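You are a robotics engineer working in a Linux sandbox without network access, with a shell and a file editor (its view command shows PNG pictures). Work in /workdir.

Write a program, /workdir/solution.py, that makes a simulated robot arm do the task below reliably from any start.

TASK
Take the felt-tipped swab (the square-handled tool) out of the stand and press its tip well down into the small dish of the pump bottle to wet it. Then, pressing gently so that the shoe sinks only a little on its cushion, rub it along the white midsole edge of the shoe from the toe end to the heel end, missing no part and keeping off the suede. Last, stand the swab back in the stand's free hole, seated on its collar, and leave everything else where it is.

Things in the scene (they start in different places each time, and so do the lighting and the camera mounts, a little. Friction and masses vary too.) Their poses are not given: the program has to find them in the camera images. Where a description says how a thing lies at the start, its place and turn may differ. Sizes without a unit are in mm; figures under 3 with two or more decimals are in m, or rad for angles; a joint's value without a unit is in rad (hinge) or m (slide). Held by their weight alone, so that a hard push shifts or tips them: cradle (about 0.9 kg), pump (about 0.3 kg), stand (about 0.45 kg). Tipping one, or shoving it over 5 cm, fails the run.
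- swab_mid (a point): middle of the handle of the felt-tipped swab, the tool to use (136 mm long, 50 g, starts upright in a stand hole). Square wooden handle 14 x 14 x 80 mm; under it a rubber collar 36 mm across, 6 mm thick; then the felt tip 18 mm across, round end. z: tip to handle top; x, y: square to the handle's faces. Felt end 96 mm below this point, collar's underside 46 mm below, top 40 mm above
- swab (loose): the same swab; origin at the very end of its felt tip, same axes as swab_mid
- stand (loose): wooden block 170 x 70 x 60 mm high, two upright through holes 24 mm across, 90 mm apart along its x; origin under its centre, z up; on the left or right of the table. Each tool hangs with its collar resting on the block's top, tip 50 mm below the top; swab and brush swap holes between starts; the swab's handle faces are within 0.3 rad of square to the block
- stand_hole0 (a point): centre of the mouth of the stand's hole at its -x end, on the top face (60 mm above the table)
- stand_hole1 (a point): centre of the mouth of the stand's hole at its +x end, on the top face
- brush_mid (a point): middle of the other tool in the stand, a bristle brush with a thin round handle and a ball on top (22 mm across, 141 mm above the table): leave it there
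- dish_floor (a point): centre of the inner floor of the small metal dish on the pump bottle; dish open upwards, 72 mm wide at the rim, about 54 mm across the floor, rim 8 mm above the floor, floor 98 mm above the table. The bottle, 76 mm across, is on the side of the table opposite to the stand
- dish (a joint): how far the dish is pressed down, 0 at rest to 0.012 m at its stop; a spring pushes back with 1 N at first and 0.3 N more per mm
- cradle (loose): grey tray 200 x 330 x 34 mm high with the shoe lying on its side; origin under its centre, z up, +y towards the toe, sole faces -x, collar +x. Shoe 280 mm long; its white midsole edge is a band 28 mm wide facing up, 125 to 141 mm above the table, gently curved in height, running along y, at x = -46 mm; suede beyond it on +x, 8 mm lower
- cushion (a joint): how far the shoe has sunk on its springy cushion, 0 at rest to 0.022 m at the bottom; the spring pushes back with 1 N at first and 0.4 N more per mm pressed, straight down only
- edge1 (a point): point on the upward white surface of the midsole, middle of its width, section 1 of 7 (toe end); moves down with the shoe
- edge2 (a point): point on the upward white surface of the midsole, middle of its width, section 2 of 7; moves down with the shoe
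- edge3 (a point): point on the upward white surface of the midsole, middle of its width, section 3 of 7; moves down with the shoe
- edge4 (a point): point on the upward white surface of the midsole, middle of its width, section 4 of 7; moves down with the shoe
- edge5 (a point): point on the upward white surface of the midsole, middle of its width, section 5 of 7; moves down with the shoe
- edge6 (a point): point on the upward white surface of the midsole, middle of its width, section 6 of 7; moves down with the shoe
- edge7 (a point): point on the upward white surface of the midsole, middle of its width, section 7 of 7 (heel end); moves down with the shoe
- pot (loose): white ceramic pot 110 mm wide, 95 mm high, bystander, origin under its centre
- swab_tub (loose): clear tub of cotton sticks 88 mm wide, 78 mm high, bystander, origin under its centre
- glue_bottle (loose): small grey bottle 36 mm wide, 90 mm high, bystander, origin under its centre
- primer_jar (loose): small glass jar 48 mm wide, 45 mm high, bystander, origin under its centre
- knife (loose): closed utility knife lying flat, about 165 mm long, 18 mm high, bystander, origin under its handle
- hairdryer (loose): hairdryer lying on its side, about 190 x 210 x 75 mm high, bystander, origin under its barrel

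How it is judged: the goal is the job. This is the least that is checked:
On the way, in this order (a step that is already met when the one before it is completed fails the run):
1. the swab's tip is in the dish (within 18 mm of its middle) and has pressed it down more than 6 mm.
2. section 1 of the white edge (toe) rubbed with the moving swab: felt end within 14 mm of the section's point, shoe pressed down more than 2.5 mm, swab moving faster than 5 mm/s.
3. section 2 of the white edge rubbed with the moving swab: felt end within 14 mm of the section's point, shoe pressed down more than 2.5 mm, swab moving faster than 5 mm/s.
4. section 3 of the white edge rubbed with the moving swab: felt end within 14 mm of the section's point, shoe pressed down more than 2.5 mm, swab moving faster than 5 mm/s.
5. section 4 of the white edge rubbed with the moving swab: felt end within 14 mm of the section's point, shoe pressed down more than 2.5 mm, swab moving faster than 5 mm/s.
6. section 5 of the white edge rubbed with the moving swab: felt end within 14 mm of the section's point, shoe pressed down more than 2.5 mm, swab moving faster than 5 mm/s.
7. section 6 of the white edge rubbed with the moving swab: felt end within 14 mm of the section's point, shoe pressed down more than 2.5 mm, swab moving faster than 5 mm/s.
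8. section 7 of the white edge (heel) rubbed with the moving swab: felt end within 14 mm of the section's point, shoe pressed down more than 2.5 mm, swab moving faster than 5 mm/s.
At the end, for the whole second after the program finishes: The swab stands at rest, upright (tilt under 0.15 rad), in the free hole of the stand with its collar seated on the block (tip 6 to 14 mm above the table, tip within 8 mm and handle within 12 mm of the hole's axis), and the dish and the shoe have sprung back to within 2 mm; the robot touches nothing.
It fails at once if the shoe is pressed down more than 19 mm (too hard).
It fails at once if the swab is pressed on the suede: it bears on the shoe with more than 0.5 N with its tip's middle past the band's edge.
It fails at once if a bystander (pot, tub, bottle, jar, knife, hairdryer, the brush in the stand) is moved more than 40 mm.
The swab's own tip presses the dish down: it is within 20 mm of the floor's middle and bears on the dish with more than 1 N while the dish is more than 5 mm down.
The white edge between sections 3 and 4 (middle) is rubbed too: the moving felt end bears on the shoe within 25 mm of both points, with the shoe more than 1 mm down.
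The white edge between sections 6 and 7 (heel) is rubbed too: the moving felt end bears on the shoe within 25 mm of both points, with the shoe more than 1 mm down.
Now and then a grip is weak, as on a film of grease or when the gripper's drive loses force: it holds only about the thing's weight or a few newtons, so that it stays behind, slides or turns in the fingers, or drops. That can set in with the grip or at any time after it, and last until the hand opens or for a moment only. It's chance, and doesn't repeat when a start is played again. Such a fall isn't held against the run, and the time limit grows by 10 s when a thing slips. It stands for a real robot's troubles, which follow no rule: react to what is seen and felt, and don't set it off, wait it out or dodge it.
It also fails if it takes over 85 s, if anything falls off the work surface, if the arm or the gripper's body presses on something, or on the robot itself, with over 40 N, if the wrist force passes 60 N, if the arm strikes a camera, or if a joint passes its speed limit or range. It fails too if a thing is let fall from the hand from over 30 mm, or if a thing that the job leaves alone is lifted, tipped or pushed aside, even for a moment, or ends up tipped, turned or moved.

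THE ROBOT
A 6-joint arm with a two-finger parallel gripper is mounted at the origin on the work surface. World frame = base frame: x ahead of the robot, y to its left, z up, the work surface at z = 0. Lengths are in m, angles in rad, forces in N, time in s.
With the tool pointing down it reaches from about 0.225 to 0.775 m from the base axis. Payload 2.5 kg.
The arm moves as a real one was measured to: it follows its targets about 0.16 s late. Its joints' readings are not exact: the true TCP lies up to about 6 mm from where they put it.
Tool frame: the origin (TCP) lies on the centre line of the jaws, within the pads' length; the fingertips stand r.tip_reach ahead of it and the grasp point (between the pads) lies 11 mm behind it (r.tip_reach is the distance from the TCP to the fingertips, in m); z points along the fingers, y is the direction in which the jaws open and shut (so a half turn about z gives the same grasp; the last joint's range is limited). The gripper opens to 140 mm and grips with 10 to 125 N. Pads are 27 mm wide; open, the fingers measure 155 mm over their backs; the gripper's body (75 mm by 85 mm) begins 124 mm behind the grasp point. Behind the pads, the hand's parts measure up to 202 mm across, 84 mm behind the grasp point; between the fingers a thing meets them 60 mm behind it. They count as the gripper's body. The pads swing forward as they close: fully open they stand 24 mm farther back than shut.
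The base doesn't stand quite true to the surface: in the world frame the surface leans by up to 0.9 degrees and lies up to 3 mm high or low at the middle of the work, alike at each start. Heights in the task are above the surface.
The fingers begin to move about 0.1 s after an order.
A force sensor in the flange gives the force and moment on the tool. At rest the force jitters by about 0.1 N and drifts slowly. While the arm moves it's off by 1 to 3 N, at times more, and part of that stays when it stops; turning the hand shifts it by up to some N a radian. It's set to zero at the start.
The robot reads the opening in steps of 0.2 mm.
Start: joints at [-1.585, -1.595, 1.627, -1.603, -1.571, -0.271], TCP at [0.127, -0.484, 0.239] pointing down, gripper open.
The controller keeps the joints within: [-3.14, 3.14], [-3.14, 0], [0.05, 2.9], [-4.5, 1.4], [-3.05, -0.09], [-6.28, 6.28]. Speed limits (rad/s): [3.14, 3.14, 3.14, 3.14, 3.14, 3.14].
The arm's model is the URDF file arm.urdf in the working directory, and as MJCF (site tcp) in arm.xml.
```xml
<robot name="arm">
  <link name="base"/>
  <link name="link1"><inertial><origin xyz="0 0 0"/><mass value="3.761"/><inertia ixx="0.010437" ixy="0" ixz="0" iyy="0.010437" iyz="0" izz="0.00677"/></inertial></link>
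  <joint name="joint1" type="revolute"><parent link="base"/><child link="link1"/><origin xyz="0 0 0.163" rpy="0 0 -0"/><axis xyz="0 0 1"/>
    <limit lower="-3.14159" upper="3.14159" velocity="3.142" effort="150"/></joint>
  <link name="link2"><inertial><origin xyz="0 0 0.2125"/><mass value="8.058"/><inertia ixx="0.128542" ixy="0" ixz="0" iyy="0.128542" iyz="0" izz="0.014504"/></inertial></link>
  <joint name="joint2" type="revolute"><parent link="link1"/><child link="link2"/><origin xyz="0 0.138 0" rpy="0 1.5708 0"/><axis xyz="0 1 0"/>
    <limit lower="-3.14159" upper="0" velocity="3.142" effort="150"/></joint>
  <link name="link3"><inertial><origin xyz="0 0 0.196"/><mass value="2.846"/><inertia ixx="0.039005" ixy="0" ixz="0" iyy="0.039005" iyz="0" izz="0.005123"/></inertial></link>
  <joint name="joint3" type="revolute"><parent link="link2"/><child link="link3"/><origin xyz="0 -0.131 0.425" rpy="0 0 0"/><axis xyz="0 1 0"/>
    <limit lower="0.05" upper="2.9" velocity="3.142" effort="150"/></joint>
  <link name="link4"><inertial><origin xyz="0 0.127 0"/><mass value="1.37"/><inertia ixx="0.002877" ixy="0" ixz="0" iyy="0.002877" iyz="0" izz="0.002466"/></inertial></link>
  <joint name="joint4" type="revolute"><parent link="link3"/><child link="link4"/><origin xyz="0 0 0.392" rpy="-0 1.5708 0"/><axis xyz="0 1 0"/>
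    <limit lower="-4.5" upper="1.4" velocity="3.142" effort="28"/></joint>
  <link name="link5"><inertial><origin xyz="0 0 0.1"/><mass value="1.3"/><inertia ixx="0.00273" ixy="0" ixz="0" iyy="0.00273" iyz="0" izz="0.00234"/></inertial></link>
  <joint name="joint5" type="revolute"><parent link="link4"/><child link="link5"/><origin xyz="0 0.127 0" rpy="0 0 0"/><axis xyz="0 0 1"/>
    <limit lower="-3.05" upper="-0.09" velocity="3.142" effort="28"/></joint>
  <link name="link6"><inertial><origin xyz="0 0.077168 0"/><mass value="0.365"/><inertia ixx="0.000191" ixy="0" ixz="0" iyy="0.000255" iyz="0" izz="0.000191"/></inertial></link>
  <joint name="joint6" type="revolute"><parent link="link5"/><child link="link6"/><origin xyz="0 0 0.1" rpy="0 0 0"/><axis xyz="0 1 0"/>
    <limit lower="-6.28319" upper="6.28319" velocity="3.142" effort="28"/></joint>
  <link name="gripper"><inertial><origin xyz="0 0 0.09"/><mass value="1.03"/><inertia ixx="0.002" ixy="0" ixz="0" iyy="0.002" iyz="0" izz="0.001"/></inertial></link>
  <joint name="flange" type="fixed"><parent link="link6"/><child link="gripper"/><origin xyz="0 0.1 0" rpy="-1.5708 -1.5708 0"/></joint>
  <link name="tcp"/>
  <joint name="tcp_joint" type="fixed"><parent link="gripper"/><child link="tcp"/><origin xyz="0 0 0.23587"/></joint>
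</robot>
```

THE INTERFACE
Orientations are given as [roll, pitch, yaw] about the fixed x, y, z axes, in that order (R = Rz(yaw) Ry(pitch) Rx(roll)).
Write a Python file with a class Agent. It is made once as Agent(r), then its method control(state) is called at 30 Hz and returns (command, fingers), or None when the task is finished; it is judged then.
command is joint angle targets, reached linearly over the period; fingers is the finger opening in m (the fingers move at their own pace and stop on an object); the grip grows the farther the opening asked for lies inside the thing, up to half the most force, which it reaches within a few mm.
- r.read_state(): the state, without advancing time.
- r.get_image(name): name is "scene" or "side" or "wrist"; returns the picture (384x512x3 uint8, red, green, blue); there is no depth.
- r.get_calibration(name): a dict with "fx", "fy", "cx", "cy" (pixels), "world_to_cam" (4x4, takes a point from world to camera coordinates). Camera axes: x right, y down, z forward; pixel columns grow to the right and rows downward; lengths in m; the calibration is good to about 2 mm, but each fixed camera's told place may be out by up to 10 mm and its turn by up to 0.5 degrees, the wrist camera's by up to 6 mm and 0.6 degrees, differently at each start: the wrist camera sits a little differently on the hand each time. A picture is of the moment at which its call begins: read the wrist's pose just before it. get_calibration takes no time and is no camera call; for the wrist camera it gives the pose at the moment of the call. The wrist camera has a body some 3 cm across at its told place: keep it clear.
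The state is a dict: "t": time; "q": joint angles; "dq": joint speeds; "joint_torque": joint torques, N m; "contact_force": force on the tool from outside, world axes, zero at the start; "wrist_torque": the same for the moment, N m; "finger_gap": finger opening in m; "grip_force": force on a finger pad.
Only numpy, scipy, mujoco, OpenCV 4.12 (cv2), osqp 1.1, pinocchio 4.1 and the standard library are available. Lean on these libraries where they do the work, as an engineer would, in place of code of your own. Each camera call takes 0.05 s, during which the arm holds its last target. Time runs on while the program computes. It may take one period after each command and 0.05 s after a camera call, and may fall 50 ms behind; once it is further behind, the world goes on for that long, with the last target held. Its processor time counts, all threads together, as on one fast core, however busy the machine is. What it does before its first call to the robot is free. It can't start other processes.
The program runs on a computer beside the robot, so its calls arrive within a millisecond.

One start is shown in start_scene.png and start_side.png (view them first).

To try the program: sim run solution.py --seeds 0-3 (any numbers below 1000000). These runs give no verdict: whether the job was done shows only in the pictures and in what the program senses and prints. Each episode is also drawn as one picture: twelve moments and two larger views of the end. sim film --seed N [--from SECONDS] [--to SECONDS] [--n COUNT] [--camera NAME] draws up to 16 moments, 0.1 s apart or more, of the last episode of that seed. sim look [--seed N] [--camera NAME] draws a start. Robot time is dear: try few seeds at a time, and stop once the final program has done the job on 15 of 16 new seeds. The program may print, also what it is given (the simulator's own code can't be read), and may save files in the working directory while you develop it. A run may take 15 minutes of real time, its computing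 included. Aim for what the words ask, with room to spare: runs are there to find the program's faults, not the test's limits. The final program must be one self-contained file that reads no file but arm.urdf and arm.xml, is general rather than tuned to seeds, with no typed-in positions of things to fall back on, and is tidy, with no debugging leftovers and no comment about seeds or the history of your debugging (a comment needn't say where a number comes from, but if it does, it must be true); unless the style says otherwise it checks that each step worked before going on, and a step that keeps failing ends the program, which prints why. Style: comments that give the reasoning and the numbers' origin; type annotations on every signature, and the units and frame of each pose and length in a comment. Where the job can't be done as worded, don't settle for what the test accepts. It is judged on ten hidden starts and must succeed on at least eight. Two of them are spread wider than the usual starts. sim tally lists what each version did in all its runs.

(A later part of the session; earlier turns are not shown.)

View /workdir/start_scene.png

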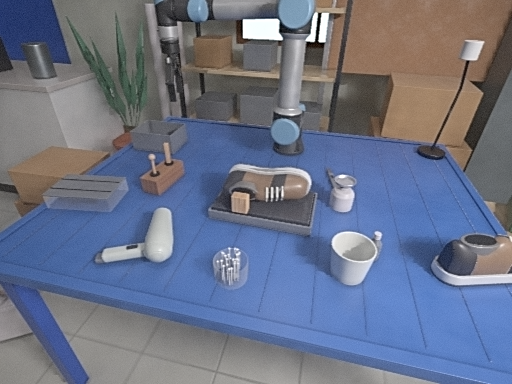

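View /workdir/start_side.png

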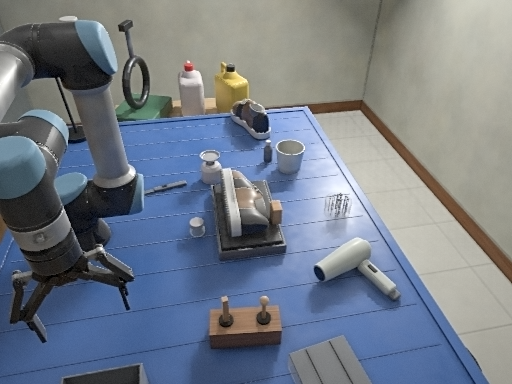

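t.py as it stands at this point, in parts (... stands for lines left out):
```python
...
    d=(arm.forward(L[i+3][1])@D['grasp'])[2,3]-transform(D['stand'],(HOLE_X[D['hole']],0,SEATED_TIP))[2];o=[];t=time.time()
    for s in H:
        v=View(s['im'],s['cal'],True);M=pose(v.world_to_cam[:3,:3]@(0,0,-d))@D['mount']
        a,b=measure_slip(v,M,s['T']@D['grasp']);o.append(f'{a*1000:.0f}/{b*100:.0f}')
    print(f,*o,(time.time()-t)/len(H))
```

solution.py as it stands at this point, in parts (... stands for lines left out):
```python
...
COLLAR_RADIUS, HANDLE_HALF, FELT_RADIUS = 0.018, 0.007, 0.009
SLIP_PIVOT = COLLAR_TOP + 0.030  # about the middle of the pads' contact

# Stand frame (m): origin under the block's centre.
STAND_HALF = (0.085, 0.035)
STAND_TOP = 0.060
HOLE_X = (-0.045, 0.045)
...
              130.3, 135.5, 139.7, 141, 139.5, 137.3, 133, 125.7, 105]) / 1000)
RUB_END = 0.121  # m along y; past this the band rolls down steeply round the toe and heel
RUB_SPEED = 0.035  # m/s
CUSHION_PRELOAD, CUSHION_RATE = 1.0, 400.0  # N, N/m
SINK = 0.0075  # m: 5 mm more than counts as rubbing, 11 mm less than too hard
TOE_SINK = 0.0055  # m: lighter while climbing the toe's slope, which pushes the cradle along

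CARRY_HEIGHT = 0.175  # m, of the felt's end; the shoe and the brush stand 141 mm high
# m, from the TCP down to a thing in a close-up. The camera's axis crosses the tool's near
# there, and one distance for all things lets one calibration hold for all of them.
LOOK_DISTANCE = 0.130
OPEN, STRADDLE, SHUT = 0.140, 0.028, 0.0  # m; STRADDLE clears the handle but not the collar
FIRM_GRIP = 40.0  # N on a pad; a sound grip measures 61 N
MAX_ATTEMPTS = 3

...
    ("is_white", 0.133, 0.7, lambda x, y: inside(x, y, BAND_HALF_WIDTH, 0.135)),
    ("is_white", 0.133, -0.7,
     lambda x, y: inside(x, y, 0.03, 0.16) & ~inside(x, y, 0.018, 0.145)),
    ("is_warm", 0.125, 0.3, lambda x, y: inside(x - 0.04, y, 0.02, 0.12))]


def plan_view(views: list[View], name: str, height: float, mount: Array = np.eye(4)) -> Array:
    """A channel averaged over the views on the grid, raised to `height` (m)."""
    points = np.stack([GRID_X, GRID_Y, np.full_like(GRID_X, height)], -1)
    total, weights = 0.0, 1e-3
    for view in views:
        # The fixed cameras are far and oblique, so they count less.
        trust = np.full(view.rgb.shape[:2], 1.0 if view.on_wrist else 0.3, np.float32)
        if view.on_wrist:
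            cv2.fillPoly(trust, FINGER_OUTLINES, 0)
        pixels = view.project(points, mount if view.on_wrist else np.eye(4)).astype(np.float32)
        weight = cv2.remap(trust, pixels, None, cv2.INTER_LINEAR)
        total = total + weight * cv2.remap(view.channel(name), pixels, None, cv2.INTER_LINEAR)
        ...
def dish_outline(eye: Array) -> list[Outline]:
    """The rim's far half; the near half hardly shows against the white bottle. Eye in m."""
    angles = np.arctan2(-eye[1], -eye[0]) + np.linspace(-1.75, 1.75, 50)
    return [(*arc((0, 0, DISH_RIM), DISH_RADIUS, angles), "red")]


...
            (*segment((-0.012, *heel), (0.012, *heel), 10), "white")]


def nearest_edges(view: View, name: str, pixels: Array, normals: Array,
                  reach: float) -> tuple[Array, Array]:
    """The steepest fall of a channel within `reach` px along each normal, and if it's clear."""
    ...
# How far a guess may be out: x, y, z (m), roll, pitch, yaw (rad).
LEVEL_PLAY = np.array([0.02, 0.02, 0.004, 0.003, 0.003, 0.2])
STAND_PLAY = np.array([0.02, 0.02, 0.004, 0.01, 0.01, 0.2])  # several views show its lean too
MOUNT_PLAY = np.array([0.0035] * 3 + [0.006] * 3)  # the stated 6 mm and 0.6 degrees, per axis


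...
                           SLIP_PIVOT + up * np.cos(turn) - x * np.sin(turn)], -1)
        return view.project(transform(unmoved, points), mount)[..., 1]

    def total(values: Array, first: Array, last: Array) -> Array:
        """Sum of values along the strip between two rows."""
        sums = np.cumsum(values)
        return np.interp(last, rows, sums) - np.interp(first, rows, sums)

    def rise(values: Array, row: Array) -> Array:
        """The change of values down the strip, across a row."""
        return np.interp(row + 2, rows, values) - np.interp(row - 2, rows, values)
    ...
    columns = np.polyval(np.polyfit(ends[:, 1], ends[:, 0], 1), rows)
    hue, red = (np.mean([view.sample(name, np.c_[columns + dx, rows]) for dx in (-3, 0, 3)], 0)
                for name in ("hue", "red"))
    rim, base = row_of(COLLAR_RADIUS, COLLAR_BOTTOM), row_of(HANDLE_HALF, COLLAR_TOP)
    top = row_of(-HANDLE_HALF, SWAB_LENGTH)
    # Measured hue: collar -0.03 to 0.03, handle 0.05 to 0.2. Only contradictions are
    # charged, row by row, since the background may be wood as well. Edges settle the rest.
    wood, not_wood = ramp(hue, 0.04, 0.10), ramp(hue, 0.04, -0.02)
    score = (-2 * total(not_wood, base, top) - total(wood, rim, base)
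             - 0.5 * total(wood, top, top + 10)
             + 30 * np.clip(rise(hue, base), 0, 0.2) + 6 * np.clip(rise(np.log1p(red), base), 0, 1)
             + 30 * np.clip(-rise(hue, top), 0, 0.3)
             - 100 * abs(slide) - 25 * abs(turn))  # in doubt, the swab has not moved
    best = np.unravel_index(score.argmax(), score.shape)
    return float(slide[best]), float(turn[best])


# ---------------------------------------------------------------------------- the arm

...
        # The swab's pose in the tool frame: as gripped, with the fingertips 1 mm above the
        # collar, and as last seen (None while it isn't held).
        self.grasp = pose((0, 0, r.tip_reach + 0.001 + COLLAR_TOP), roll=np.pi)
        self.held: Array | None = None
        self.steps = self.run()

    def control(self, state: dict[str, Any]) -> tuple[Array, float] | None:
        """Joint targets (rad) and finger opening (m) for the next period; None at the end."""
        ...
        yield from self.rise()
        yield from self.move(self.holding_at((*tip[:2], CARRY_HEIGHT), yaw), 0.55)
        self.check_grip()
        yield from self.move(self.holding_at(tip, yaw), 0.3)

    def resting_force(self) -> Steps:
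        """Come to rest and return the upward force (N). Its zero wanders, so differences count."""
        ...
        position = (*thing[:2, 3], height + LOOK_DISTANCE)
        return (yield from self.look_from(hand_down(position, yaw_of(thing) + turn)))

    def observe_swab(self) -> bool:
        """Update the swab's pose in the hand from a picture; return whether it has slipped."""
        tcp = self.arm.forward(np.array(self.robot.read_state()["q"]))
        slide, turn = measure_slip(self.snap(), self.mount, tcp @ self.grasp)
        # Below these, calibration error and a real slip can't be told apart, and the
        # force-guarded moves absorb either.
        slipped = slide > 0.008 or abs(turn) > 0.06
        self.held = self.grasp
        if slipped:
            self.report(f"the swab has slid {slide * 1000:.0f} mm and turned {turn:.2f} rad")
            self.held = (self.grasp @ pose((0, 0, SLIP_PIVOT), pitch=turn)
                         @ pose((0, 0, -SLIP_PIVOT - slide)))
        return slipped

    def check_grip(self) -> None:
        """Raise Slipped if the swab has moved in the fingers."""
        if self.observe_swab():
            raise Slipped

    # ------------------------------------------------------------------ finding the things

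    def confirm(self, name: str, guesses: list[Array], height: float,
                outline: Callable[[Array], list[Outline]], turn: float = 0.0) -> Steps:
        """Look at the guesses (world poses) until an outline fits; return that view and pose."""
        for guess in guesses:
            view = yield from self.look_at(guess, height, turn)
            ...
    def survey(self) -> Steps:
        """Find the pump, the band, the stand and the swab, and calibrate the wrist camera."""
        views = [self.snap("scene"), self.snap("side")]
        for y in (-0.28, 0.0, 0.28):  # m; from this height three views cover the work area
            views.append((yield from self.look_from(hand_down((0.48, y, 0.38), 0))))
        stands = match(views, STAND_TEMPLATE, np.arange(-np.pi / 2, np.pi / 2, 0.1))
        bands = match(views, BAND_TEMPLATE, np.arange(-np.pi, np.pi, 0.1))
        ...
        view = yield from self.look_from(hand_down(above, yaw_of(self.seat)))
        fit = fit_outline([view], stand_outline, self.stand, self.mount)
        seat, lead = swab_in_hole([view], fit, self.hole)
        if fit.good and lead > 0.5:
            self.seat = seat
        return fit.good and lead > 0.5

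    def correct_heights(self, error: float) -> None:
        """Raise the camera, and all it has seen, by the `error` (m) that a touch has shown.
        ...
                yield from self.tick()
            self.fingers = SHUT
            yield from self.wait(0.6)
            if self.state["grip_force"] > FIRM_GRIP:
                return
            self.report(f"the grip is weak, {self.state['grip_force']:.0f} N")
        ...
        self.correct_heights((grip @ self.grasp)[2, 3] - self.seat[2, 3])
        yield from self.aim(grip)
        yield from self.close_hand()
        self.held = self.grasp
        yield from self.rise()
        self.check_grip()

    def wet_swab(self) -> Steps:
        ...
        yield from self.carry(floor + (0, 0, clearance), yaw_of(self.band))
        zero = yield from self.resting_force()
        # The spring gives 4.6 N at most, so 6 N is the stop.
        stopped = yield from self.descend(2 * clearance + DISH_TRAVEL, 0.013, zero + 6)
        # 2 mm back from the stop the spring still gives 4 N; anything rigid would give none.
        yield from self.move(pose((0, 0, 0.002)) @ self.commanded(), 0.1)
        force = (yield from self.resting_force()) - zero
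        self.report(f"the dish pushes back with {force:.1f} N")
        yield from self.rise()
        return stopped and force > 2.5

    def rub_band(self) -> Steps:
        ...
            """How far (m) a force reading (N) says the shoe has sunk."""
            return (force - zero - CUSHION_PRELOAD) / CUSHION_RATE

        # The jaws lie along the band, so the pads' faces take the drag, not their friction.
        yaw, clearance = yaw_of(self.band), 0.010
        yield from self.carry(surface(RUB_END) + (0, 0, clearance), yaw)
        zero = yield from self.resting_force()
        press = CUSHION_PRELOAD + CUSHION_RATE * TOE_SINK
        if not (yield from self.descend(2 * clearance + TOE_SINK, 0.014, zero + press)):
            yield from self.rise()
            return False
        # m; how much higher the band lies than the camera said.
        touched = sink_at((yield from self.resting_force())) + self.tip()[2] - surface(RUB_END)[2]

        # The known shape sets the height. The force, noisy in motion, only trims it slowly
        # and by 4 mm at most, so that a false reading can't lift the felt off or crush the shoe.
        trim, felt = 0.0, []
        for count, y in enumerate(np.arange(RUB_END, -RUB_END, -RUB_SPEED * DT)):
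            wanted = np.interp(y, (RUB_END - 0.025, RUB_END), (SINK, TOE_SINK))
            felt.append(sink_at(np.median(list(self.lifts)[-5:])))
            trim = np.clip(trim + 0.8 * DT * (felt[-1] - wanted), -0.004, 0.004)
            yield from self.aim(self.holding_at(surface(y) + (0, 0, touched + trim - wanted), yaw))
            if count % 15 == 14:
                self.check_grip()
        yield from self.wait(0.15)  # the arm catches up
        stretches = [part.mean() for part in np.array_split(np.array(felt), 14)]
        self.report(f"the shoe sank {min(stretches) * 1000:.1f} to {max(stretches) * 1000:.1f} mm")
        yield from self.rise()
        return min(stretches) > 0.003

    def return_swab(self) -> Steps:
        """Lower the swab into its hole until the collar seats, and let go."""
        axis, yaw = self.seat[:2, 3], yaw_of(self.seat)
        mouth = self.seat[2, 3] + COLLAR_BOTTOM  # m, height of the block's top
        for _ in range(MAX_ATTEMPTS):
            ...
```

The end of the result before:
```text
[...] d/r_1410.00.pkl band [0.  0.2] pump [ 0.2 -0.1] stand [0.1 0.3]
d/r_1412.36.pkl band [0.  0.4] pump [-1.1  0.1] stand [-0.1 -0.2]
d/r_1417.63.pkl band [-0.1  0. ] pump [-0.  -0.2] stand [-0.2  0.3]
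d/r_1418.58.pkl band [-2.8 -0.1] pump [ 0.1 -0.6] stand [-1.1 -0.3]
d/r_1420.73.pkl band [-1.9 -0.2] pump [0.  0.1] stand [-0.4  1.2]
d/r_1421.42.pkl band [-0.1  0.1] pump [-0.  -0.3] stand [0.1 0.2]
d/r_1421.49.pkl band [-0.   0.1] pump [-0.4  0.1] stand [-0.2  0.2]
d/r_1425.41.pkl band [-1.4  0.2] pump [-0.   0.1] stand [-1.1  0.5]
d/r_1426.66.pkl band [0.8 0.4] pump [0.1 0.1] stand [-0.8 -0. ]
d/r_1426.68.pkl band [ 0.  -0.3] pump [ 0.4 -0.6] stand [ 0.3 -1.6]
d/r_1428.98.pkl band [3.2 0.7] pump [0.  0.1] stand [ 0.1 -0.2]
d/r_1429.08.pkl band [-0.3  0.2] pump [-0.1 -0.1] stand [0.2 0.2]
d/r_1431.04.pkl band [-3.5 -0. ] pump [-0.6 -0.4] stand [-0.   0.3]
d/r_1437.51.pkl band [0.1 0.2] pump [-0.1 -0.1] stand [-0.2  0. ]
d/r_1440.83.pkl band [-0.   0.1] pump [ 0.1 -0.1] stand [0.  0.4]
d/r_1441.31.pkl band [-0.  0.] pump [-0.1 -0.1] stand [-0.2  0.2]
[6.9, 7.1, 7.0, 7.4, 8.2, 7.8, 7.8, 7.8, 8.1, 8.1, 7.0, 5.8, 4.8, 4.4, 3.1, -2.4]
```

```bash
cd /workdir; python - <<'E'
s=open('solution.py').read()
def rep(a,b):
    global s
    assert s.count(a)==1,(s.count(a),a)
    s=s.replace(a,b)
def between(a,b,new):
    global s
    i=s.index(a);j=s.index(b,i);s=s[:i]+new+s[j:]
rep('DISH_RADIUS, angles), "red")','DISH_RADIUS, angles), "warm")')
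between("RUB_END = ","CARRY_HEIGHT =",'''CUSHION_PRELOAD, CUSHION_RATE = 1.0, 400.0  # N, N/m
RUB_SPEED = 0.035  # m/s
# The stroke: place along the band (m) and how far the shoe is sunk there (m). 7 mm is well
# over the 2.5 mm that counts as rubbing and far from the 19 mm that is too hard. Beyond
# 121 mm the band rolls down round the toe and heel. Climbing the toe's slope under load
# drags the cradle along, so the slope is first rubbed downhill and then climbed lightly.
STROKE = np.array([(0.103, 0.006), (0.121, 0.006), (0.121, 0.0015), (0.111, 0.0015),
                   (0.104, 0.0055), (0.080, 0.0055), (0.060, 0.007), (-0.121, 0.007)])

''')
between("        # The jaws lie along the band","    def return_swab",'''        # The jaws lie along the band, so the pads' faces take the drag, not their friction.
        yaw, clearance = yaw_of(self.band), 0.010
        landing, first_sink = STROKE[0]
        yield from self.carry(surface(landing) + (0, 0, clearance), yaw)
        zero = yield from self.resting_force()
        press = CUSHION_PRELOAD + CUSHION_RATE * first_sink
        if not (yield from self.descend(2 * clearance + first_sink, 0.014, zero + press)):
            yield from self.rise()
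            return False
        # m; how much higher the band lies than the camera said.
        touched = sink_at((yield from self.resting_force())) + self.tip()[2] - surface(landing)[2]

        # The known shape sets the height. The force, noisy in motion, only trims it slowly
        # and by 4 mm at most, so that a false reading can't lift the felt off or crush the shoe.
        lengths = np.r_[0, np.cumsum(np.linalg.norm(np.diff(STROKE, axis=0), axis=1))]
        trim, felt = 0.0, []
        for count, travelled in enumerate(np.arange(0, lengths[-1], RUB_SPEED * DT)):
            y, wanted = (np.interp(travelled, lengths, column) for column in STROKE.T)
            if abs(y) < 0.1:  # on the end slopes the contact chatters
                felt.append(sink_at(np.median(list(self.lifts)[-5:])))
                trim = np.clip(trim + 0.8 * DT * (felt[-1] - wanted), -0.004, 0.004)
            yield from self.aim(self.holding_at(surface(y) + (0, 0, touched + trim - wanted), yaw))
            if count % 15 == 14:
                self.check_grip()
        yield from self.wait(0.2)  # the arm catches up
        stretches = [part.mean() for part in np.array_split(np.array(felt), 10)]
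        self.report(f"the shoe sank {min(stretches) * 1000:.1f} to {max(stretches) * 1000:.1f} mm")
        return min(stretches) > 0.003

''')
between("    def total(values","    def rise(values",'''    def mean(values: Array, first: Array, last: Array) -> Array:
        """Mean of values along the strip between two rows; 0 if they are the wrong way round."""
        sums = np.cumsum(values)
        total = np.interp(last, rows, sums) - np.interp(first, rows, sums)
        return np.maximum(total, 0) / np.maximum(last - first, 4)

''')
between("    rim, base = row_of","    best = np.unravel_index(score.argmax(), score.shape)\n    return float(slide",'''    rim, base = row_of(COLLAR_RADIUS, COLLAR_BOTTOM), row_of(HANDLE_HALF, COLLAR_TOP)
    near, far = row_of(HANDLE_HALF, SWAB_LENGTH), row_of(-HANDLE_HALF, SWAB_LENGTH)
    base = np.minimum(base, near)  # leaning to the camera, the top hides the handle's side
    # Measured hue: the collar -0.03 to 0.03, the handle's top 0.08 to 0.2. Its side mirrors
    # the table and can be as grey as the collar, and the background may be wood as well.
    wood, light = ramp(hue, 0.03, 0.08), np.log1p(red)
    score = (15 * mean(wood, near, far) - 10 * mean(wood, rim, base)
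             - 10 * mean(ramp(hue, -0.05, -0.15), rim, far) - 3 * mean(wood, far, far + 10)
             + 30 * np.clip(rise(hue, base), 0, 0.1) + 6 * np.clip(rise(light, base), 0, 0.6)
             + 30 * np.clip(-rise(hue, far), 0, 0.2) + 4 * np.clip(abs(rise(light, far)), 0, 0.6)
             - 60 * abs(slide) - 15 * abs(turn))  # in doubt, the swab has not moved
    # The collar can't pass the fingertips' corners; 3 mm is allowed for calibration.
    score[slide < PAD_HALF_WIDTH * abs(np.sin(turn)) - 0.003] = -np.inf
''')
rep("FIRM_GRIP =","PAD_HALF_WIDTH = 0.0135  # m\nFIRM_GRIP =")
open('solution.py','w').write(s)
E
cat > gt.py <<'E'

class Agent(Agent):
    def run(self):
        yield from self.survey()
        first=True
        for slide,turn in GT[int(self.key*100)%2]:
            if first:
                yield from self.take_swab();first=False
                self.shots[-1]['gt']=(0,0);yield from self.return_swab()
            held=self.grasp@pose((0,0,SLIP_PIVOT),pitch=turn)@pose((0,0,-SLIP_PIVOT-slide))
            grip=pose(self.seat[:3,3],yaw=yaw_of(self.seat))@np.linalg.inv(held)
            self.fingers=STRADDLE
            yield from self.move(pose((0,0,.04))@grip);yield from self.move(grip,.3);yield from self.wait(.3)
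            self.fingers=0;yield from self.wait(.6);self.held=held;self.fingers=0
            yield from self.rise()
            for d,y in (((0,0),0),((-.0,-.12*np.sign(self.seat[1,3])),-.3)):
                yield from self.move(self.holding_at((*(self.seat[:2,3]+d),CARRY_HEIGHT),yaw_of(self.seat)+y));yield from self.wait(.1)
                self.snap();self.shots[-1]['gt']=(slide,turn)
            yield from self.move(self.holding_at((*self.seat[:2,3],CARRY_HEIGHT),yaw_of(self.seat)))
            yield from self.move(pose((0,0,.001))@grip,.25);yield from self.wait(.3)
            self.held=None;self.fingers=STRADDLE;yield from self.wait(.4)
            yield from self.move(pose((0,0,.04))@grip)
GT=[[(.015,0),(.012,.2),(.035,-.15),(.06,0),(.03,.35)],[(.012,-.25),(.03,0),(.05,.15),(.02,.1),(.045,-.35)]]
E
mkdir -p old; cp d/r_* old/; cat solution.py devtail.py gt.py | sed "s#d/r_#d/g_#" > dev.py; sim run dev.py --seeds 13,17,4,1 | grep -v -e drawn -e printed
```

```text
seed 13: ran (58.38 s, 0.82 s of it while the program computed)
  peaks (forces smoothed over 0.04 s; joint_speed as a share of its limit): {'wrist_N': 15.26, 'joint_speed': 0.77}
     13.5 s: found everything; the swab is in hole 0
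    f0.82 f1.0 f0.88 f0.92 f0.84 f1.0 l1.87 l-1.45 0/1 0/1
    weak [(17.2, 61), (24.6, 61), (31.4, 61), (38.0, 61), (44.7, 61), (51.6, 61)]
    key 1440.83 stand [ 0.485  0.287 -0.001] pump [ 0.412 -0.351 -0.001] band [ 0.584 -0.054  0.001] -0.11
seed 17: stopped at 47.23 s: the force at the wrist passed 60 N (47.23 s, 0.79 s of it while the program computed)
  peaks (forces smoothed over 0.04 s; joint_speed as a share of its limit): {'wrist_N': 60.69, 'joint_speed': 0.74}
     11.6 s: found everything; the swab is in hole 0
seed 4: ran (26.13 s, 0.9 s of it while the program computed)
  peaks (forces smoothed over 0.04 s; joint_speed as a share of its limit): {'wrist_N': 11.95, 'joint_speed': 0.76}
    Traceback (most recent call last):
      File "/workdir/dev.py", line 907, in control
        try: o=super().control(st)
               ~~~~~~~~~~~~~~~^^^^
      File "/workdir/dev.py", line 547, in control
        next(self.steps)
        ~~~~^^^^^^^^^^^^
      File "/workdir/dev.py", line 931, in run
        yield from self.rise()
      File "/workdir/dev.py", line 603, in rise
        yield from self.move(pose((0, 0, climb)) @ self.commanded(), 0.35)
      File "/workdir/dev.py", line 576, in move
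        yield from self.tick()
      File "/workdir/dev.py", line 566, in tick
        raise Lost
    program.Lost
     13.5 s: found everything; the swab is in hole 0
    f1.0 f1.0 f0.91 f0.89 f0.98 f1.0 l1.89 l-1.84 2/0 2/0
    weak [(16.4, 61), (23.7, 61), (24.0, 25), (24.0, 8)]
    key 1437.51 stand [ 0.403  0.419 -0.002] pump [ 0.378 -0.227 -0.   ] band [ 0.628 -0.047  0.002] -0.19
seed 1: ran (58.5 s, 0.8 s of it while the program computed)
  peaks (forces smoothed over 0.04 s; joint_speed as a share of its limit): {'wrist_N': 41.1, 'joint_speed': 0.76}
     13.7 s: found everything; the swab is in hole 1
    f0.94 f1.0 f0.98 f0.97 f0.92 f1.0 l-2.21 l3.18 4/-1 4/-2
    weak [(17.3, 61), (24.7, 61), (31.5, 61), (38.1, 61), (44.8, 23), (44.8, 61), (45.4, 43), (45.4, 14), (45.5, 5), (45.5, 61), (51.8, 61)]
    key 1407.73 stand [0.555 0.216 0.001] pump [ 0.531 -0.398  0.   ] band [ 0.456 -0.08  -0.002] 0.19
4 run
```

```bash
cd /workdir; cat > ev.py <<'E'
import pickle,glob,time,numpy as np
from solution import *
arm=Arm();T=[]
for f in sorted(glob.glob('d/g_*')):
    S,L,D=pickle.load(open(f,'rb'));o=[]
    for s in S:
        if 'gt' in s:
            a,b=measure_slip(View(s['im'],s['cal'],True),s['mount'],s['T']@D['grasp']);o.append(f"{s['gt'][0]*1000:.0f}/{s['gt'][1]*100:.0f}->{a*1000:.0f}/{b*100:.0f}")
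            im=cv2.resize((255*(s['im'][130:384,190:290,::-1]/255)**.7).astype(np.uint8),None,fx=1.7,fy=1.7);cv2.putText(im,o[-1],(2,14),0,.5,(0,0,255),2);T.append(im)
    print(f,*o)
while len(T)%11:T.append(T[0]*0)
cv2.imwrite('m.png',np.vstack([np.hstack(T[i:i+11]) for i in range(0,len(T),11)]))
for f in sorted(glob.glob('old/r_*')):
    S,L,D=pickle.load(open(f,'rb'));H=[s for s in S if s['held'] is not None and s['name']=='wrist' and s['T'][2,3]>.15];o=[]
    for s in H:
        a,b=measure_slip(View(s['im'],s['cal'],True),s['mount'],s['T']@D['grasp']);o.append(f'{a*1000:.0f}/{b*100:.0f}')
    print(f[6:],*o)
E
python ev.py
```

View /workdir/m.png

```text
d/g_1407.73.pkl 0/0->4/-1 12/-25->15/-26 12/-25->15/-25 30/0->36/-1 30/0->18/-13 50/15->53/12 50/15->2/-22 20/10->32/8 20/10->1/-18 45/-35->50/-35 45/-35->50/-35
d/g_1437.51.pkl 0/0->2/0
d/g_1440.83.pkl 0/0->0/1 12/-25->13/-24 12/-25->12/-23 30/0->32/0 30/0->32/0 50/15->54/14 50/15->54/15 20/10->22/9 20/10->21/10 45/-35->46/-34 45/-35->46/-34
1407.73.pkl 2/-1 2/-2 2/-2 2/-2 2/-2 2/-2 2/-2 2/-2 2/-2 2/-2 1/-3 2/-2 2/-2 2/-2 2/-2 2/-2 2/-1
1407.75.pkl 4/1 10/1 10/2 10/2 7/-1 6/0 6/0 6/0 6/0 6/0 6/1 6/0 6/0 6/0 6/0 6/0 6/0 6/0 6/0 6/0 7/-1
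1410.00.pkl 1/-1 1/-1 1/-1 1/-1 1/-1 1/-1 1/0 1/-1 1/-1 1/-1 1/-1 2/0 1/-1 1/-1 1/-1 1/-1 1/0
1412.36.pkl 2/-1 2/0 2/-1 2/-1 2/-1 2/-1 2/-1 2/-1 2/-1 2/-1 2/-1 2/-1 2/-1 2/-1 2/0 2/-1 2/-1
1417.63.pkl 2/0 1/1 2/1 2/0 2/0 2/1 2/0 2/0 2/0 2/0 2/0 2/0 2/0 2/0 2/0 2/0 1/0
1418.58.pkl 3/-1 3/-1 3/-1 3/-1 3/-1 3/-1 3/-1 3/-1 3/0 3/-1 3/-1 3/-1 3/-1 3/-1 3/-1 3/-1 3/-1
1420.73.pkl 5/-1 6/-1 6/-1 5/-1 5/-1 5/-1 5/-1 5/-1 5/-1 5/-1 5/-1 5/-1 5/0 5/-1 5/-1 5/-1 5/-1
1421.42.pkl 5/-1 4/-2 5/-1 4/-2 4/-2 4/-2 4/-2 4/-2 4/-2 4/-2 4/-2 4/-2 4/-2 4/-2 4/-2 4/-2 5/-1
1421.49.pkl 0/-1 0/-1 0/-2 0/-1 0/-2 0/-2 0/-2 0/-2 0/-2 0/-1 0/-1 0/-1 0/-1 0/-1 0/-1 0/-1 0/-1
1425.41.pkl 1/2 1/2 1/2 1/2 1/2 1/2 1/2 1/2 1/2 1/2 1/2 1/2 1/2 1/2 1/2 1/2 1/2
1426.66.pkl 1/0 2/0 1/0 1/-1 1/-1 1/0 1/0 1/0 1/0 1/0 1/0 1/0 1/0 1/0 1/0 2/0 1/0
1426.68.pkl 0/-2 0/-1 -1/-2 -1/-1 0/-1 -1/-2 0/-1 0/-1 -1/-2 -1/-2 0/-1 -1/-1 -1/-1 -1/-1 -1/-1 -1/-1 0/-3
1428.98.pkl 4/0 4/0 3/-1 3/-1 3/-1 3/-1 3/-1 3/0 3/0 3/0 3/0 3/0 3/0 3/0 3/-1 3/-1 2/0 3/-1 3/-1 3/-1 3/-1 3/-1 3/-1
1429.08.pkl 4/1 4/1 4/3 3/2 3/3 4/1 4/1 4/1 4/1 4/1 4/1 4/1 4/1 3/2 4/1 4/1 4/1
1431.04.pkl 3/-1 2/1 2/1 2/1 2/1 2/0 2/1 2/1 2/1 2/1 2/1 2/1 2/1 2/1 2/1 2/1 3/-1
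1437.51.pkl
1440.83.pkl 0/0 -1/1 1/-2 2/0 1/1 2/-2 3/-1 5/-2 4/0 4/0 4/0 4/0 4/-1 3/0 3/0 4/-1 4/-1 4/-1 4/-1 4/-1 4/-1 4/0 4/-1 5/-2
1441.31.pkl 0/-1 0/-1 0/-1 -1/0 -1/0 -1/0 -1/0 -1/0 -1/0 0/-1 -1/0 -1/0 0/0 0/0 -1/0 -1/0 0/-1
```

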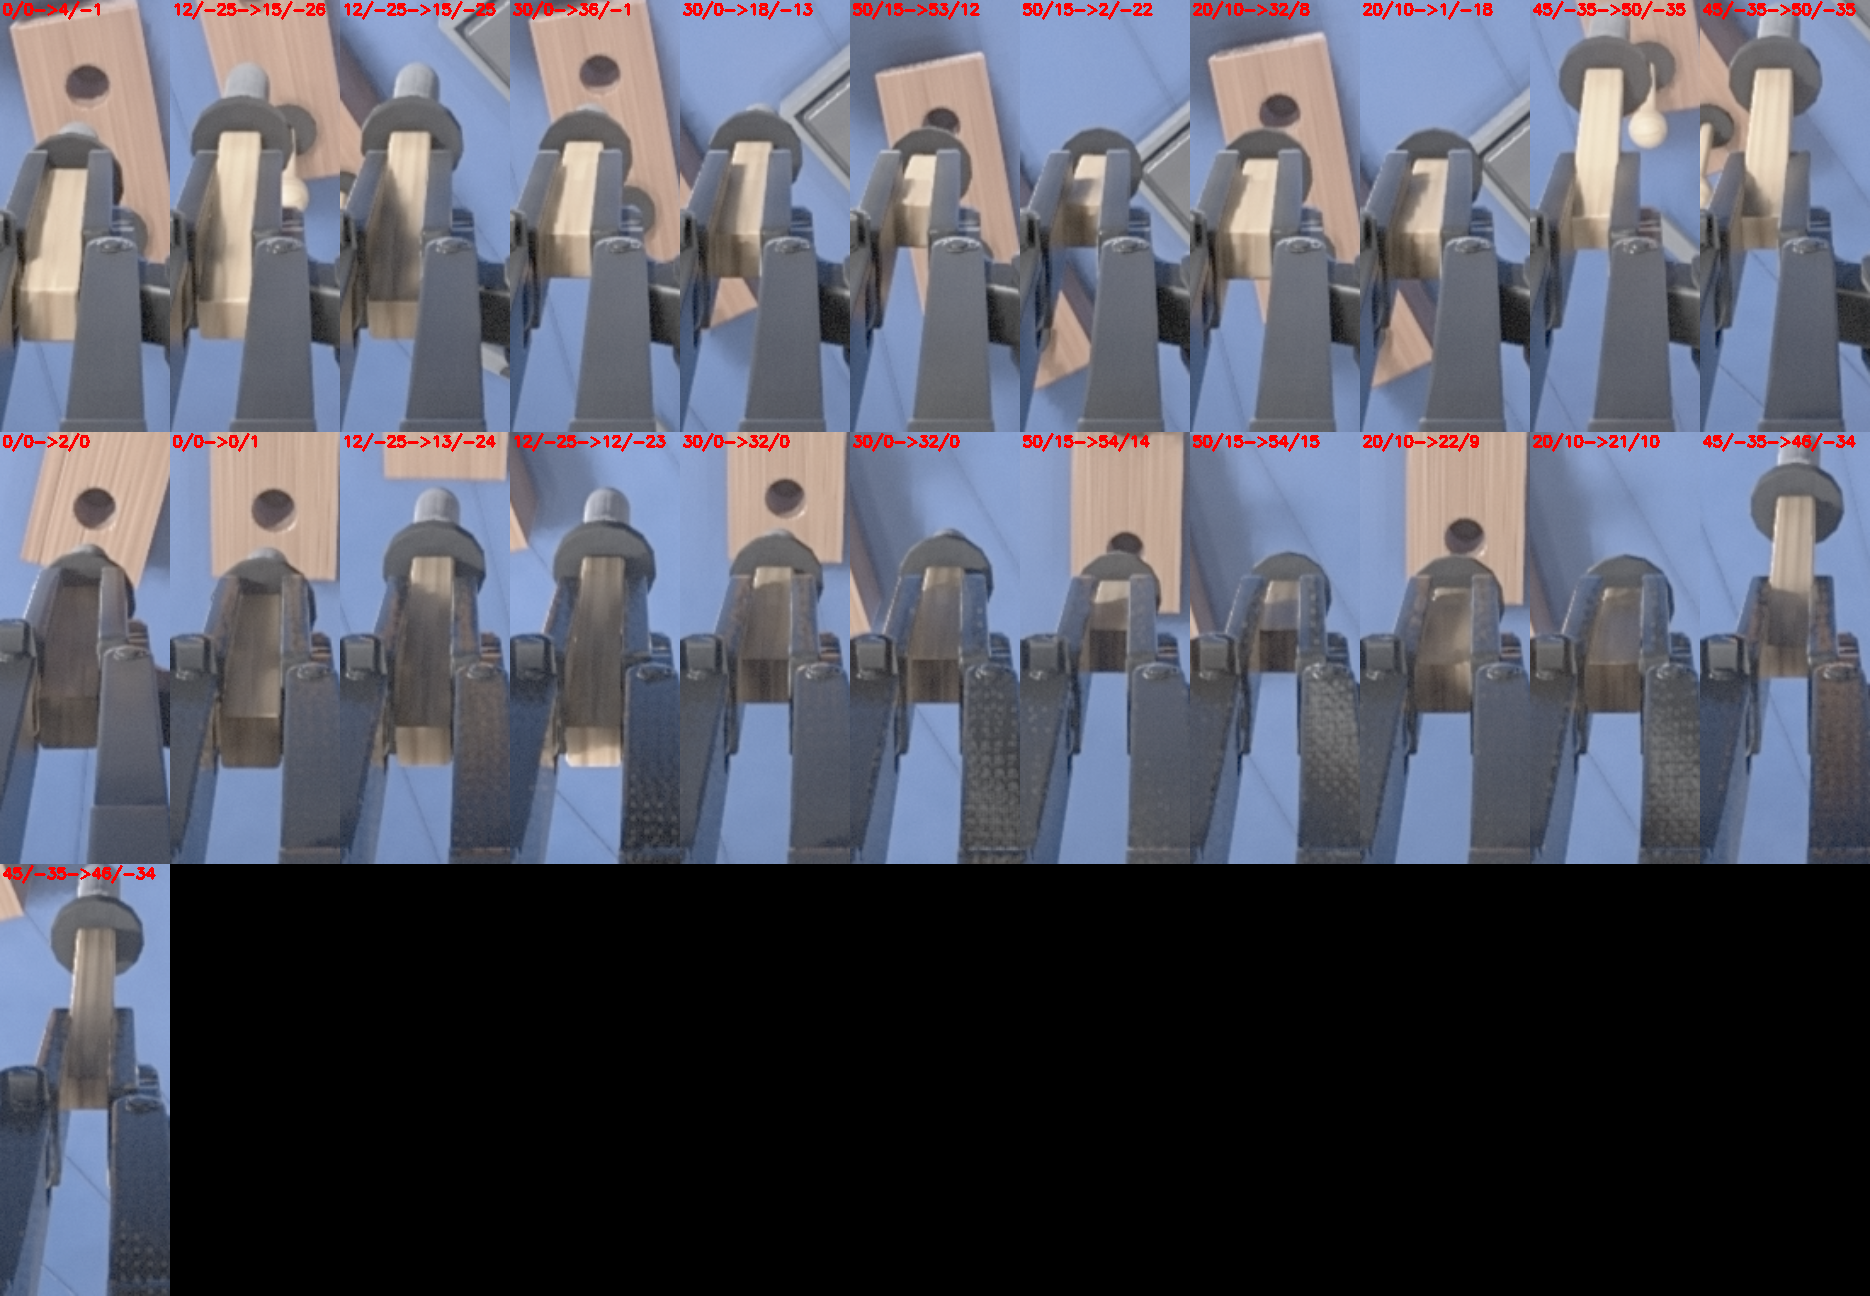

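```bash
cd /workdir; cat > edit.py <<'E'
s=open('solution.py').read()
def rep(a,b):
    global s
    assert s.count(a)==1,(s.count(a),a)
    s=s.replace(a,b)
def between(a,b,new):
    global s
    i=s.index(a);j=s.index(b,i) if b else len(s);s=s[:i]+new+s[j:]
def save(): open('solution.py','w').write(s)
E
python - <<'E'
from edit import *
import edit
rep('''    return [(*arc((0, 0, DISH_RIM), DISH_RADIUS, angles), "warm")]''','''    rim = arc((0, 0, DISH_RIM), DISH_RADIUS, angles)
    return [(*rim, "warm"), (*rim, "red")]  # colour ignores the inner edges, brightness is sharper''')
rep('''
# Stand frame (m)''','''SWAB_MIDDLE = 0.096  # of the handle
# Lying, the swab rests on its collar's rim and its handle's end: its slope (rad), and the
# height (m) of the handle's middle.
LYING_SLOPE = (COLLAR_RADIUS - HANDLE_HALF) / (SWAB_LENGTH - COLLAR_TOP)
LYING_HEIGHT = (COLLAR_RADIUS + HANDLE_HALF) / 2

# Stand frame (m)''')
rep('''inside(x - 0.04, y, 0.02, 0.12))]
''','''inside(x - 0.04, y, 0.02, 0.12))]
FALLEN_TEMPLATE: list[Layer] = [  # a wooden bar on free table, with collar and felt towards -x
    ("is_warm", LYING_HEIGHT, 0.6, lambda x, y: inside(x, y, 0.04, HANDLE_HALF)),
    ("is_blue", LYING_HEIGHT, 0.4, lambda x, y: inside(x, y, 0.04, 0.03) & (abs(y) > 0.012)),
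    ("is_blue", COLLAR_RADIUS, -0.2, lambda x, y: inside(x + 0.07, y, 0.026, FELT_RADIUS)),
    ("is_warm", COLLAR_RADIUS, -0.2, lambda x, y: inside(x + 0.08, y, 0.014, FELT_RADIUS))]
''')
rep('''def nearest_edges(''','''def fallen_outline(eye: Array) -> list[Outline]:
    """The sides and ends of a lying swab's handle and felt; swab frame, eye in m."""
    facing = np.r_[eye[:2], 0] / np.linalg.norm(eye[:2])
    axis = np.array([0.0, 0.0, 1.0])
    side = np.cross(axis, facing)
    outline = []
    # The square handle looks 14 to 20 mm wide, depending on how it has rolled.
    for half, first, last, count, name in ((0.008, 0.066, 0.132, 16, "warm"),
                                           (FELT_RADIUS, 0.010, 0.028, 6, "warm")):
        outline += [(*segment(first * axis + half * side, last * axis + half * side, count), name),
                    (*segment(last * axis - half * side, first * axis - half * side, count), name)]
    top = SWAB_LENGTH * axis
    return outline + [(*segment(top + 0.005 * side, top - 0.005 * side, 6), "warm"),
                      (*segment(-0.002 * side, 0.002 * side, 6), "warm")]


def nearest_edges(''')
rep('''MOUNT_PLAY =''','''FALLEN_PLAY = np.array([0.005, 0.02, 0.02, 0.2, 0.1, 0.001])  # the swab's x points up
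MOUNT_PLAY =''')
rep("def plan_view(views: list[View], name: str, height: float, mount: Array = np.eye(4)) -> Array:","def plan_view(views: list[View], name: str, height: float) -> Array:")
rep("view.project(points, mount if view.on_wrist else np.eye(4)).astype","view.project(points).astype")
rep('''    return float(slide[best]), float(turn[best])''','''    return float(slide[best]) - 0.0025, float(turn[best])  # unmoved swabs measured 2.5 mm''')
rep('''        self.held: Array | None = None
''','''        self.held: Array | None = None
        self.slip = (0.0, 0.0)  # m, rad: the slide and turn that `held` allows for
''')
between("    def observe_swab","    # ------------------------------------------------------------------ finding",'''    def observe_swab(self) -> bool:
        """Update the swab's pose in the hand from a picture; return whether it has moved."""
        tcp = self.arm.forward(np.array(self.robot.read_state()["q"]))
        slide, turn = measure_slip(self.snap(), self.mount, tcp @ self.grasp)
        # Smaller changes are within the measurement's error, and guarded moves absorb them.
        if abs(slide - self.slip[0]) < 0.006 and abs(turn - self.slip[1]) < 0.06:
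            return False
        self.report(f"the swab has slid {slide * 1000:.0f} mm and turned {turn:.2f} rad")
        self.slip = slide, turn
        self.held = (self.grasp @ pose((0, 0, SLIP_PIVOT), pitch=turn)
                     @ pose((0, 0, -SLIP_PIVOT - slide)))
        return True

    def grip_is_firm(self) -> bool:
        """Whether the fingers' drive gives its force."""
        return self.state["grip_force"] > FIRM_GRIP

    def check_grip(self) -> None:
        """Raise Slipped if the swab has moved, unless only a little and the grip holds again."""
        if self.observe_swab():
            if self.slip[0] > 0.02 or abs(self.slip[1]) > 0.1 or not self.grip_is_firm():
                raise Slipped

''')
rep('''            if self.state["grip_force"] > FIRM_GRIP:''','''            if self.grip_is_firm():''')
rep('''        self.held = self.grasp
        yield from self.rise()
        self.check_grip()
''','''        self.held, self.slip = self.grasp, (0.0, 0.0)
        yield from self.rise()
        self.check_grip()
        if not self.grip_is_firm():  # cheap to mend while the swab is still over its hole
            raise Slipped
''')
rep('''            if count % 15 == 14:
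                self.check_grip()
''','''            if count % 15 == 14 and self.observe_swab():
                raise Slipped
''')
rep('''        yield from self.rise()
        return stopped and''','''        return stopped and''')
rep('''        stopped = yield from self.descend(2 * clearance + DISH_TRAVEL, 0.013, zero + 6)''','''        depth = 2 * clearance + DISH_TRAVEL + self.slip[0]  # a slid swab may be pushed back
        stopped = yield from self.descend(depth, 0.013, zero + 6)''')
rep('''            yield from self.rise()
            return False
''','''            return False
''')
rep('''        yield from self.move(self.holding_at(tip, yaw), 0.3)
''','''        yield from self.move(self.holding_at(tip, yaw), 0.3)
''')
rep('''        if fit.good and lead > 0.5:
            self.seat = seat
        return fit.good and lead > 0.5
''','''        if fit.support > 0.45:  # the fingers hide some of the block, and a collar may be missing
            self.stand = fit.pose
            self.seat = seat if lead > 1 else pose(seat[:3, 3], yaw=yaw_of(self.stand))
        return fit.good and lead > 1
''')
between("    def return_swab",None,'''    def insert_swab(self, yaw: float) -> Steps:
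        """From above the stand, lower the swab at `yaw` (rad) onto its collar and let go."""
        axis, seated = self.seat[:2, 3].copy(), self.seat[2, 3]  # m
        mouth = seated + COLLAR_BOTTOM
        for _ in range(MAX_ATTEMPTS + 1):
            yield from self.move(self.holding_at((*axis, mouth + 0.008), yaw), 0.3)
            zero = yield from self.resting_force()
            free = np.array(self.state["contact_force"][:2])
            # Slowly past the mouth, briskly down the hole, slowly again onto the collar.
            for height, speed in ((mouth - 0.010, 0.02), (seated + 0.004, 0.035),
                                  (seated - 0.008, 0.009)):
                depth = (self.commanded() @ self.held)[2, 3] - height
                if (yield from self.descend(depth, speed, zero + 4)):
                    break
            push = self.state["contact_force"][:2] - free
            yield from self.wait(0.15)
            if self.tip()[2] < seated + 0.02:  # far enough in to slide home by itself
                self.held = None
                self.fingers = STRADDLE
                yield from self.wait(0.4)
                return
            self.report("the swab missed the hole")
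            yield from self.move(self.holding_at((*axis, mouth + 0.008), yaw), 0.3)
            axis += 0.003 * push / np.linalg.norm(push)  # the rim pushes the round felt inwards
        raise Failure("the swab would not go into its hole")

    def return_swab(self) -> Steps:
        """Carry the swab back and stand it in its hole, allowing for any slip."""
        above, yaw = (*self.seat[:2, 3], CARRY_HEIGHT), yaw_of(self.seat)
        yield from self.rise()
        self.observe_swab()
        yield from self.rise()  # further, if the swab now hangs lower
        yield from self.move(self.holding_at(above, yaw), 0.55)
        if self.observe_swab():
            # Wood behind the handle can mislead; over the block's near end there is none.
            near_end = transform(self.stand, (-STAND_HALF[0], 0, CARRY_HEIGHT))
            yield from self.rise()
            yield from self.move(self.holding_at(near_end, yaw))
            self.observe_swab()
            yield from self.move(self.holding_at(above, yaw))
        yield from self.insert_swab(yaw)

    def find_fallen_swab(self, near: Array) -> Steps:
        """Return the pose (world) of the swab lying on the table, lost at `near` (world, m)."""
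        self.fingers = OPEN
        lying = (pose((0, 0, LYING_HEIGHT), pitch=np.pi / 2 + LYING_SLOPE)
                 @ pose((0, 0, -SWAB_MIDDLE), yaw=np.pi))
        for y in (near[1], near[1] / 2 - 0.2, near[1] / 2 + 0.2):  # m
            overview = yield from self.look_from(hand_down((OVERVIEW_X, y, OVERVIEW_Z), 0))
            spot = match([overview], FALLEN_TEMPLATE, np.arange(-np.pi, np.pi, 0.12))[0]
            if fit_outline([overview], fallen_outline, spot @ lying, self.mount, FALLEN_PLAY).good:
                views = []
                for yaw in (-0.7, 0.7):  # two views show its height and slope
                    views.append((yield from self.look_from(hand_down((*spot[:2, 3], 0.18), yaw))))
                fit = fit_outline(views, fallen_outline, spot @ lying, self.mount, FALLEN_PLAY)
                if fit.good:
                    return fit.pose
        raise Failure("the swab has fallen, and doesn't lie free on the table")

    def recover_swab(self, near: Array) -> Steps:
        """Pick up the swab lost at `near` (world, m) and stand it in its hole for a new grip.

        The quarter turn from lying to upright is shared: the hand leans 30 degrees on the
        table, where room may be short, and the other way by the rest over the stand.
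        """
        swab = yield from self.find_fallen_swab(near)
        across = (pose((0, 0, self.robot.tip_reach - 0.003), roll=np.pi)
                  @ pose(pitch=-np.radians(60) - LYING_SLOPE) @ pose((0, 0, -SWAB_MIDDLE)))
        grip = swab @ np.linalg.inv(across)
        self.fingers = STRADDLE + 0.008
        yield from self.move(pose((0, 0, 0.16)) @ grip)
        zero = yield from self.resting_force()
        if (yield from self.descend(0.145, 0.05, zero + 5)):
            raise Failure("there is no room for the hand over the fallen swab")
        yield from self.descend(0.015, 0.02, zero + 5)
        yield from self.close_hand()
        self.held = across
        yield from self.move(pose((0, 0, 0.22)) @ grip, 0.4)

        # Lean to the table's side and towards the base, away from the shoe and the brush.
        yaw = np.sign(self.seat[1, 3]) * np.radians(125)
        above = self.holding_at((*self.seat[:2, 3], CARRY_HEIGHT), yaw)
        yield from self.move(hand_down(self.commanded()[:3, 3], yaw_of(grip) / 2))
        yield from self.move(hand_down(above[:3, 3], yaw / 2))
        yield from self.move(above)
        yield from self.insert_swab(yaw)

    def work(self, todo: list[tuple[str, Callable[[], Steps]]]) -> Steps:
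        """With one grip, do and strike off what can be done of `todo`; put the swab back."""
        try:
            yield from self.take_swab()
            while todo:
                name, step = todo[0]
                if not ((yield from step()) or (yield from step())):
                    yield from self.return_swab()
                    raise Failure(f"could not {name} in two tries")
                todo.pop(0)
        except Slipped:
            self.report("taking the swab back for a fresh grip")
        yield from self.return_swab()

    def run(self) -> Steps:
        """The whole job. Every mishap is led back to the swab hanging in its hole."""
        yield from self.survey()
        todo = [("wet the swab", self.wet_swab), ("rub the band", self.rub_band)]
        seated, released = True, self.seat[:3, 3]
        for _ in range(2 * MAX_ATTEMPTS):
            try:
                yield from self.work(todo) if seated else self.recover_swab(released)
            except Lost:
                self.report("the swab has left the fingers")
            released = self.measured()[:3, 3]
            seated = yield from self.swab_is_seated()
            if seated and not todo:
                self.report("done")
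                return
        raise Failure("the swab keeps slipping")
''')
rep('''hand_down((0.48, y, 0.38), 0))))''','''hand_down((OVERVIEW_X, y, OVERVIEW_Z), 0))))''')
rep('''OPEN, STRADDLE, SHUT =''','''OVERVIEW_X, OVERVIEW_Z = 0.48, 0.38  # m, of the TCP: the camera sees from 0.2 to 0.7 m ahead
OPEN, STRADDLE, SHUT =''')
rep('''  # m; from this height three views cover the work area''','''  # m; three views cover the work area''')
save()
E
cat > drop.py <<'E'

class Agent(Agent):
    tl=None;did=False
    def control(s,st):
        o=super().control(st)
        if o is not None and s.held is not None and not s.did:
            if s.tl is None:s.tl=st['t']
            if st['t']-s.tl>DROP(s.key):
                s.cnt=getattr(s,'cnt',0)+1
                if s.cnt>10:s.did=True
                return o[0],0.018
        return o
DROP=lambda k:[1.5,1.8,2.9,1.65,3.1][int(k*100)%5]
E
cat solution.py devtail.py drop.py | sed "s#d/r_#d/x_#" > dev.py; sim run dev.py --seeds 30-33 | grep -v -e printed
```

```text
seed 30: ran (31.02 s, 2.17 s of it while the program computed)
  peaks (forces smoothed over 0.04 s; joint_speed as a share of its limit): {'wrist_N': 9.35, 'joint_speed': 0.74}
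     11.9 s: found everything; the swab is in hole 1
     17.6 s: the swab has left the fingers
    Stopped at 29.1 s: the swab has fallen, and doesn't lie free on the table
    f0.85 f1.0 f0.98 f0.97 f0.85 f1.0 l-1.62 l2.23 -2/0 f0.76 l0.26 f0.8 f0.55 f0.75 f0.57 f0.5
    weak [(14.9, 12), (15.0, 61), (17.2, 0)]
    key 1415.83 stand [ 0.482 -0.314  0.001] pump [ 0.454  0.308 -0.   ] band [ 0.453 -0.02  -0.001] 0.03
seed 31: ran (38.79 s, 1.27 s of it while the program computed)
  peaks (forces smoothed over 0.04 s; joint_speed as a share of its limit): {'wrist_N': 17.69, 'joint_speed': 0.77}
     13.6 s: found everything; the swab is in hole 0
     20.8 s: the swab has slid 18 mm and turned 0.01 rad
     20.8 s: taking the swab back for a fresh grip
     21.1 s: the swab has slid 66 mm and turned -0.08 rad
     21.2 s: the swab has left the fingers
    Stopped at 37.4 s: the hand can't reach [ 0.476 -0.155  0.251]
    f1.0 f1.0 f0.92 f0.9 f1.0 f1.0 l2.08 l-1.86 0/-2 18/1 66/-8 f0.76 l0.36 f1.0 f1.0
    weak [(17.0, 20), (17.1, 61), (20.7, 0), (34.7, 63)]
    key 1421.39 stand [ 0.408  0.287 -0.002] pump [ 0.379 -0.363 -0.   ] band [ 0.538 -0.001  0.   ] -0.03
seed 32: stopped at 85.00 s: out of time (85.0 s, 1.21 s of it while the program computed)
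  peaks (forces smoothed over 0.04 s; joint_speed as a share of its limit): {'wrist_N': 13.49, 'joint_speed': 0.76}
     11.4 s: found everything; the swab is in hole 0
     18.6 s: the swab has slid 41 mm and turned 0.02 rad
     18.6 s: taking the swab back for a fresh grip
     19.0 s: the swab has left the fingers
     54.5 s: the dish pushes back with 3.6 N
     67.2 s: the shoe sank 3.0 to 7.6 mm
     79.8 s: the shoe sank 4.1 to 8.0 mm
seed 33: ran (29.31 s, 2.12 s of it while the program computed)
  peaks (forces smoothed over 0.04 s; joint_speed as a share of its limit): {'wrist_N': 11.19, 'joint_speed': 0.77}
     13.3 s: found everything; the swab is in hole 0
     19.0 s: the swab has left the fingers
    Stopped at 27.5 s: the swab has fallen, and doesn't lie free on the table
    f1.0 f1.0 f0.95 f0.93 f1.0 f1.0 l1.41 l-1.28 0/-1 f0.83 l0.74 f0.55 f0.64 f0.48 f0.57
    weak [(16.6, 61), (18.6, 0)]
    key 1434.70 stand [ 0.518  0.31  -0.   ] pump [ 0.544 -0.334 -0.001] band [ 0.502 -0.065 -0.   ] -0.12
seed 30 drawn, picture: /workdir/pics/film_39_30.png
seed 31 drawn, picture: /workdir/pics/film_39_31.png
seed 32 drawn, picture: /workdir/pics/film_39_32.png
seed 33 drawn, picture: /workdir/pics/film_39_33.png
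4 run
```

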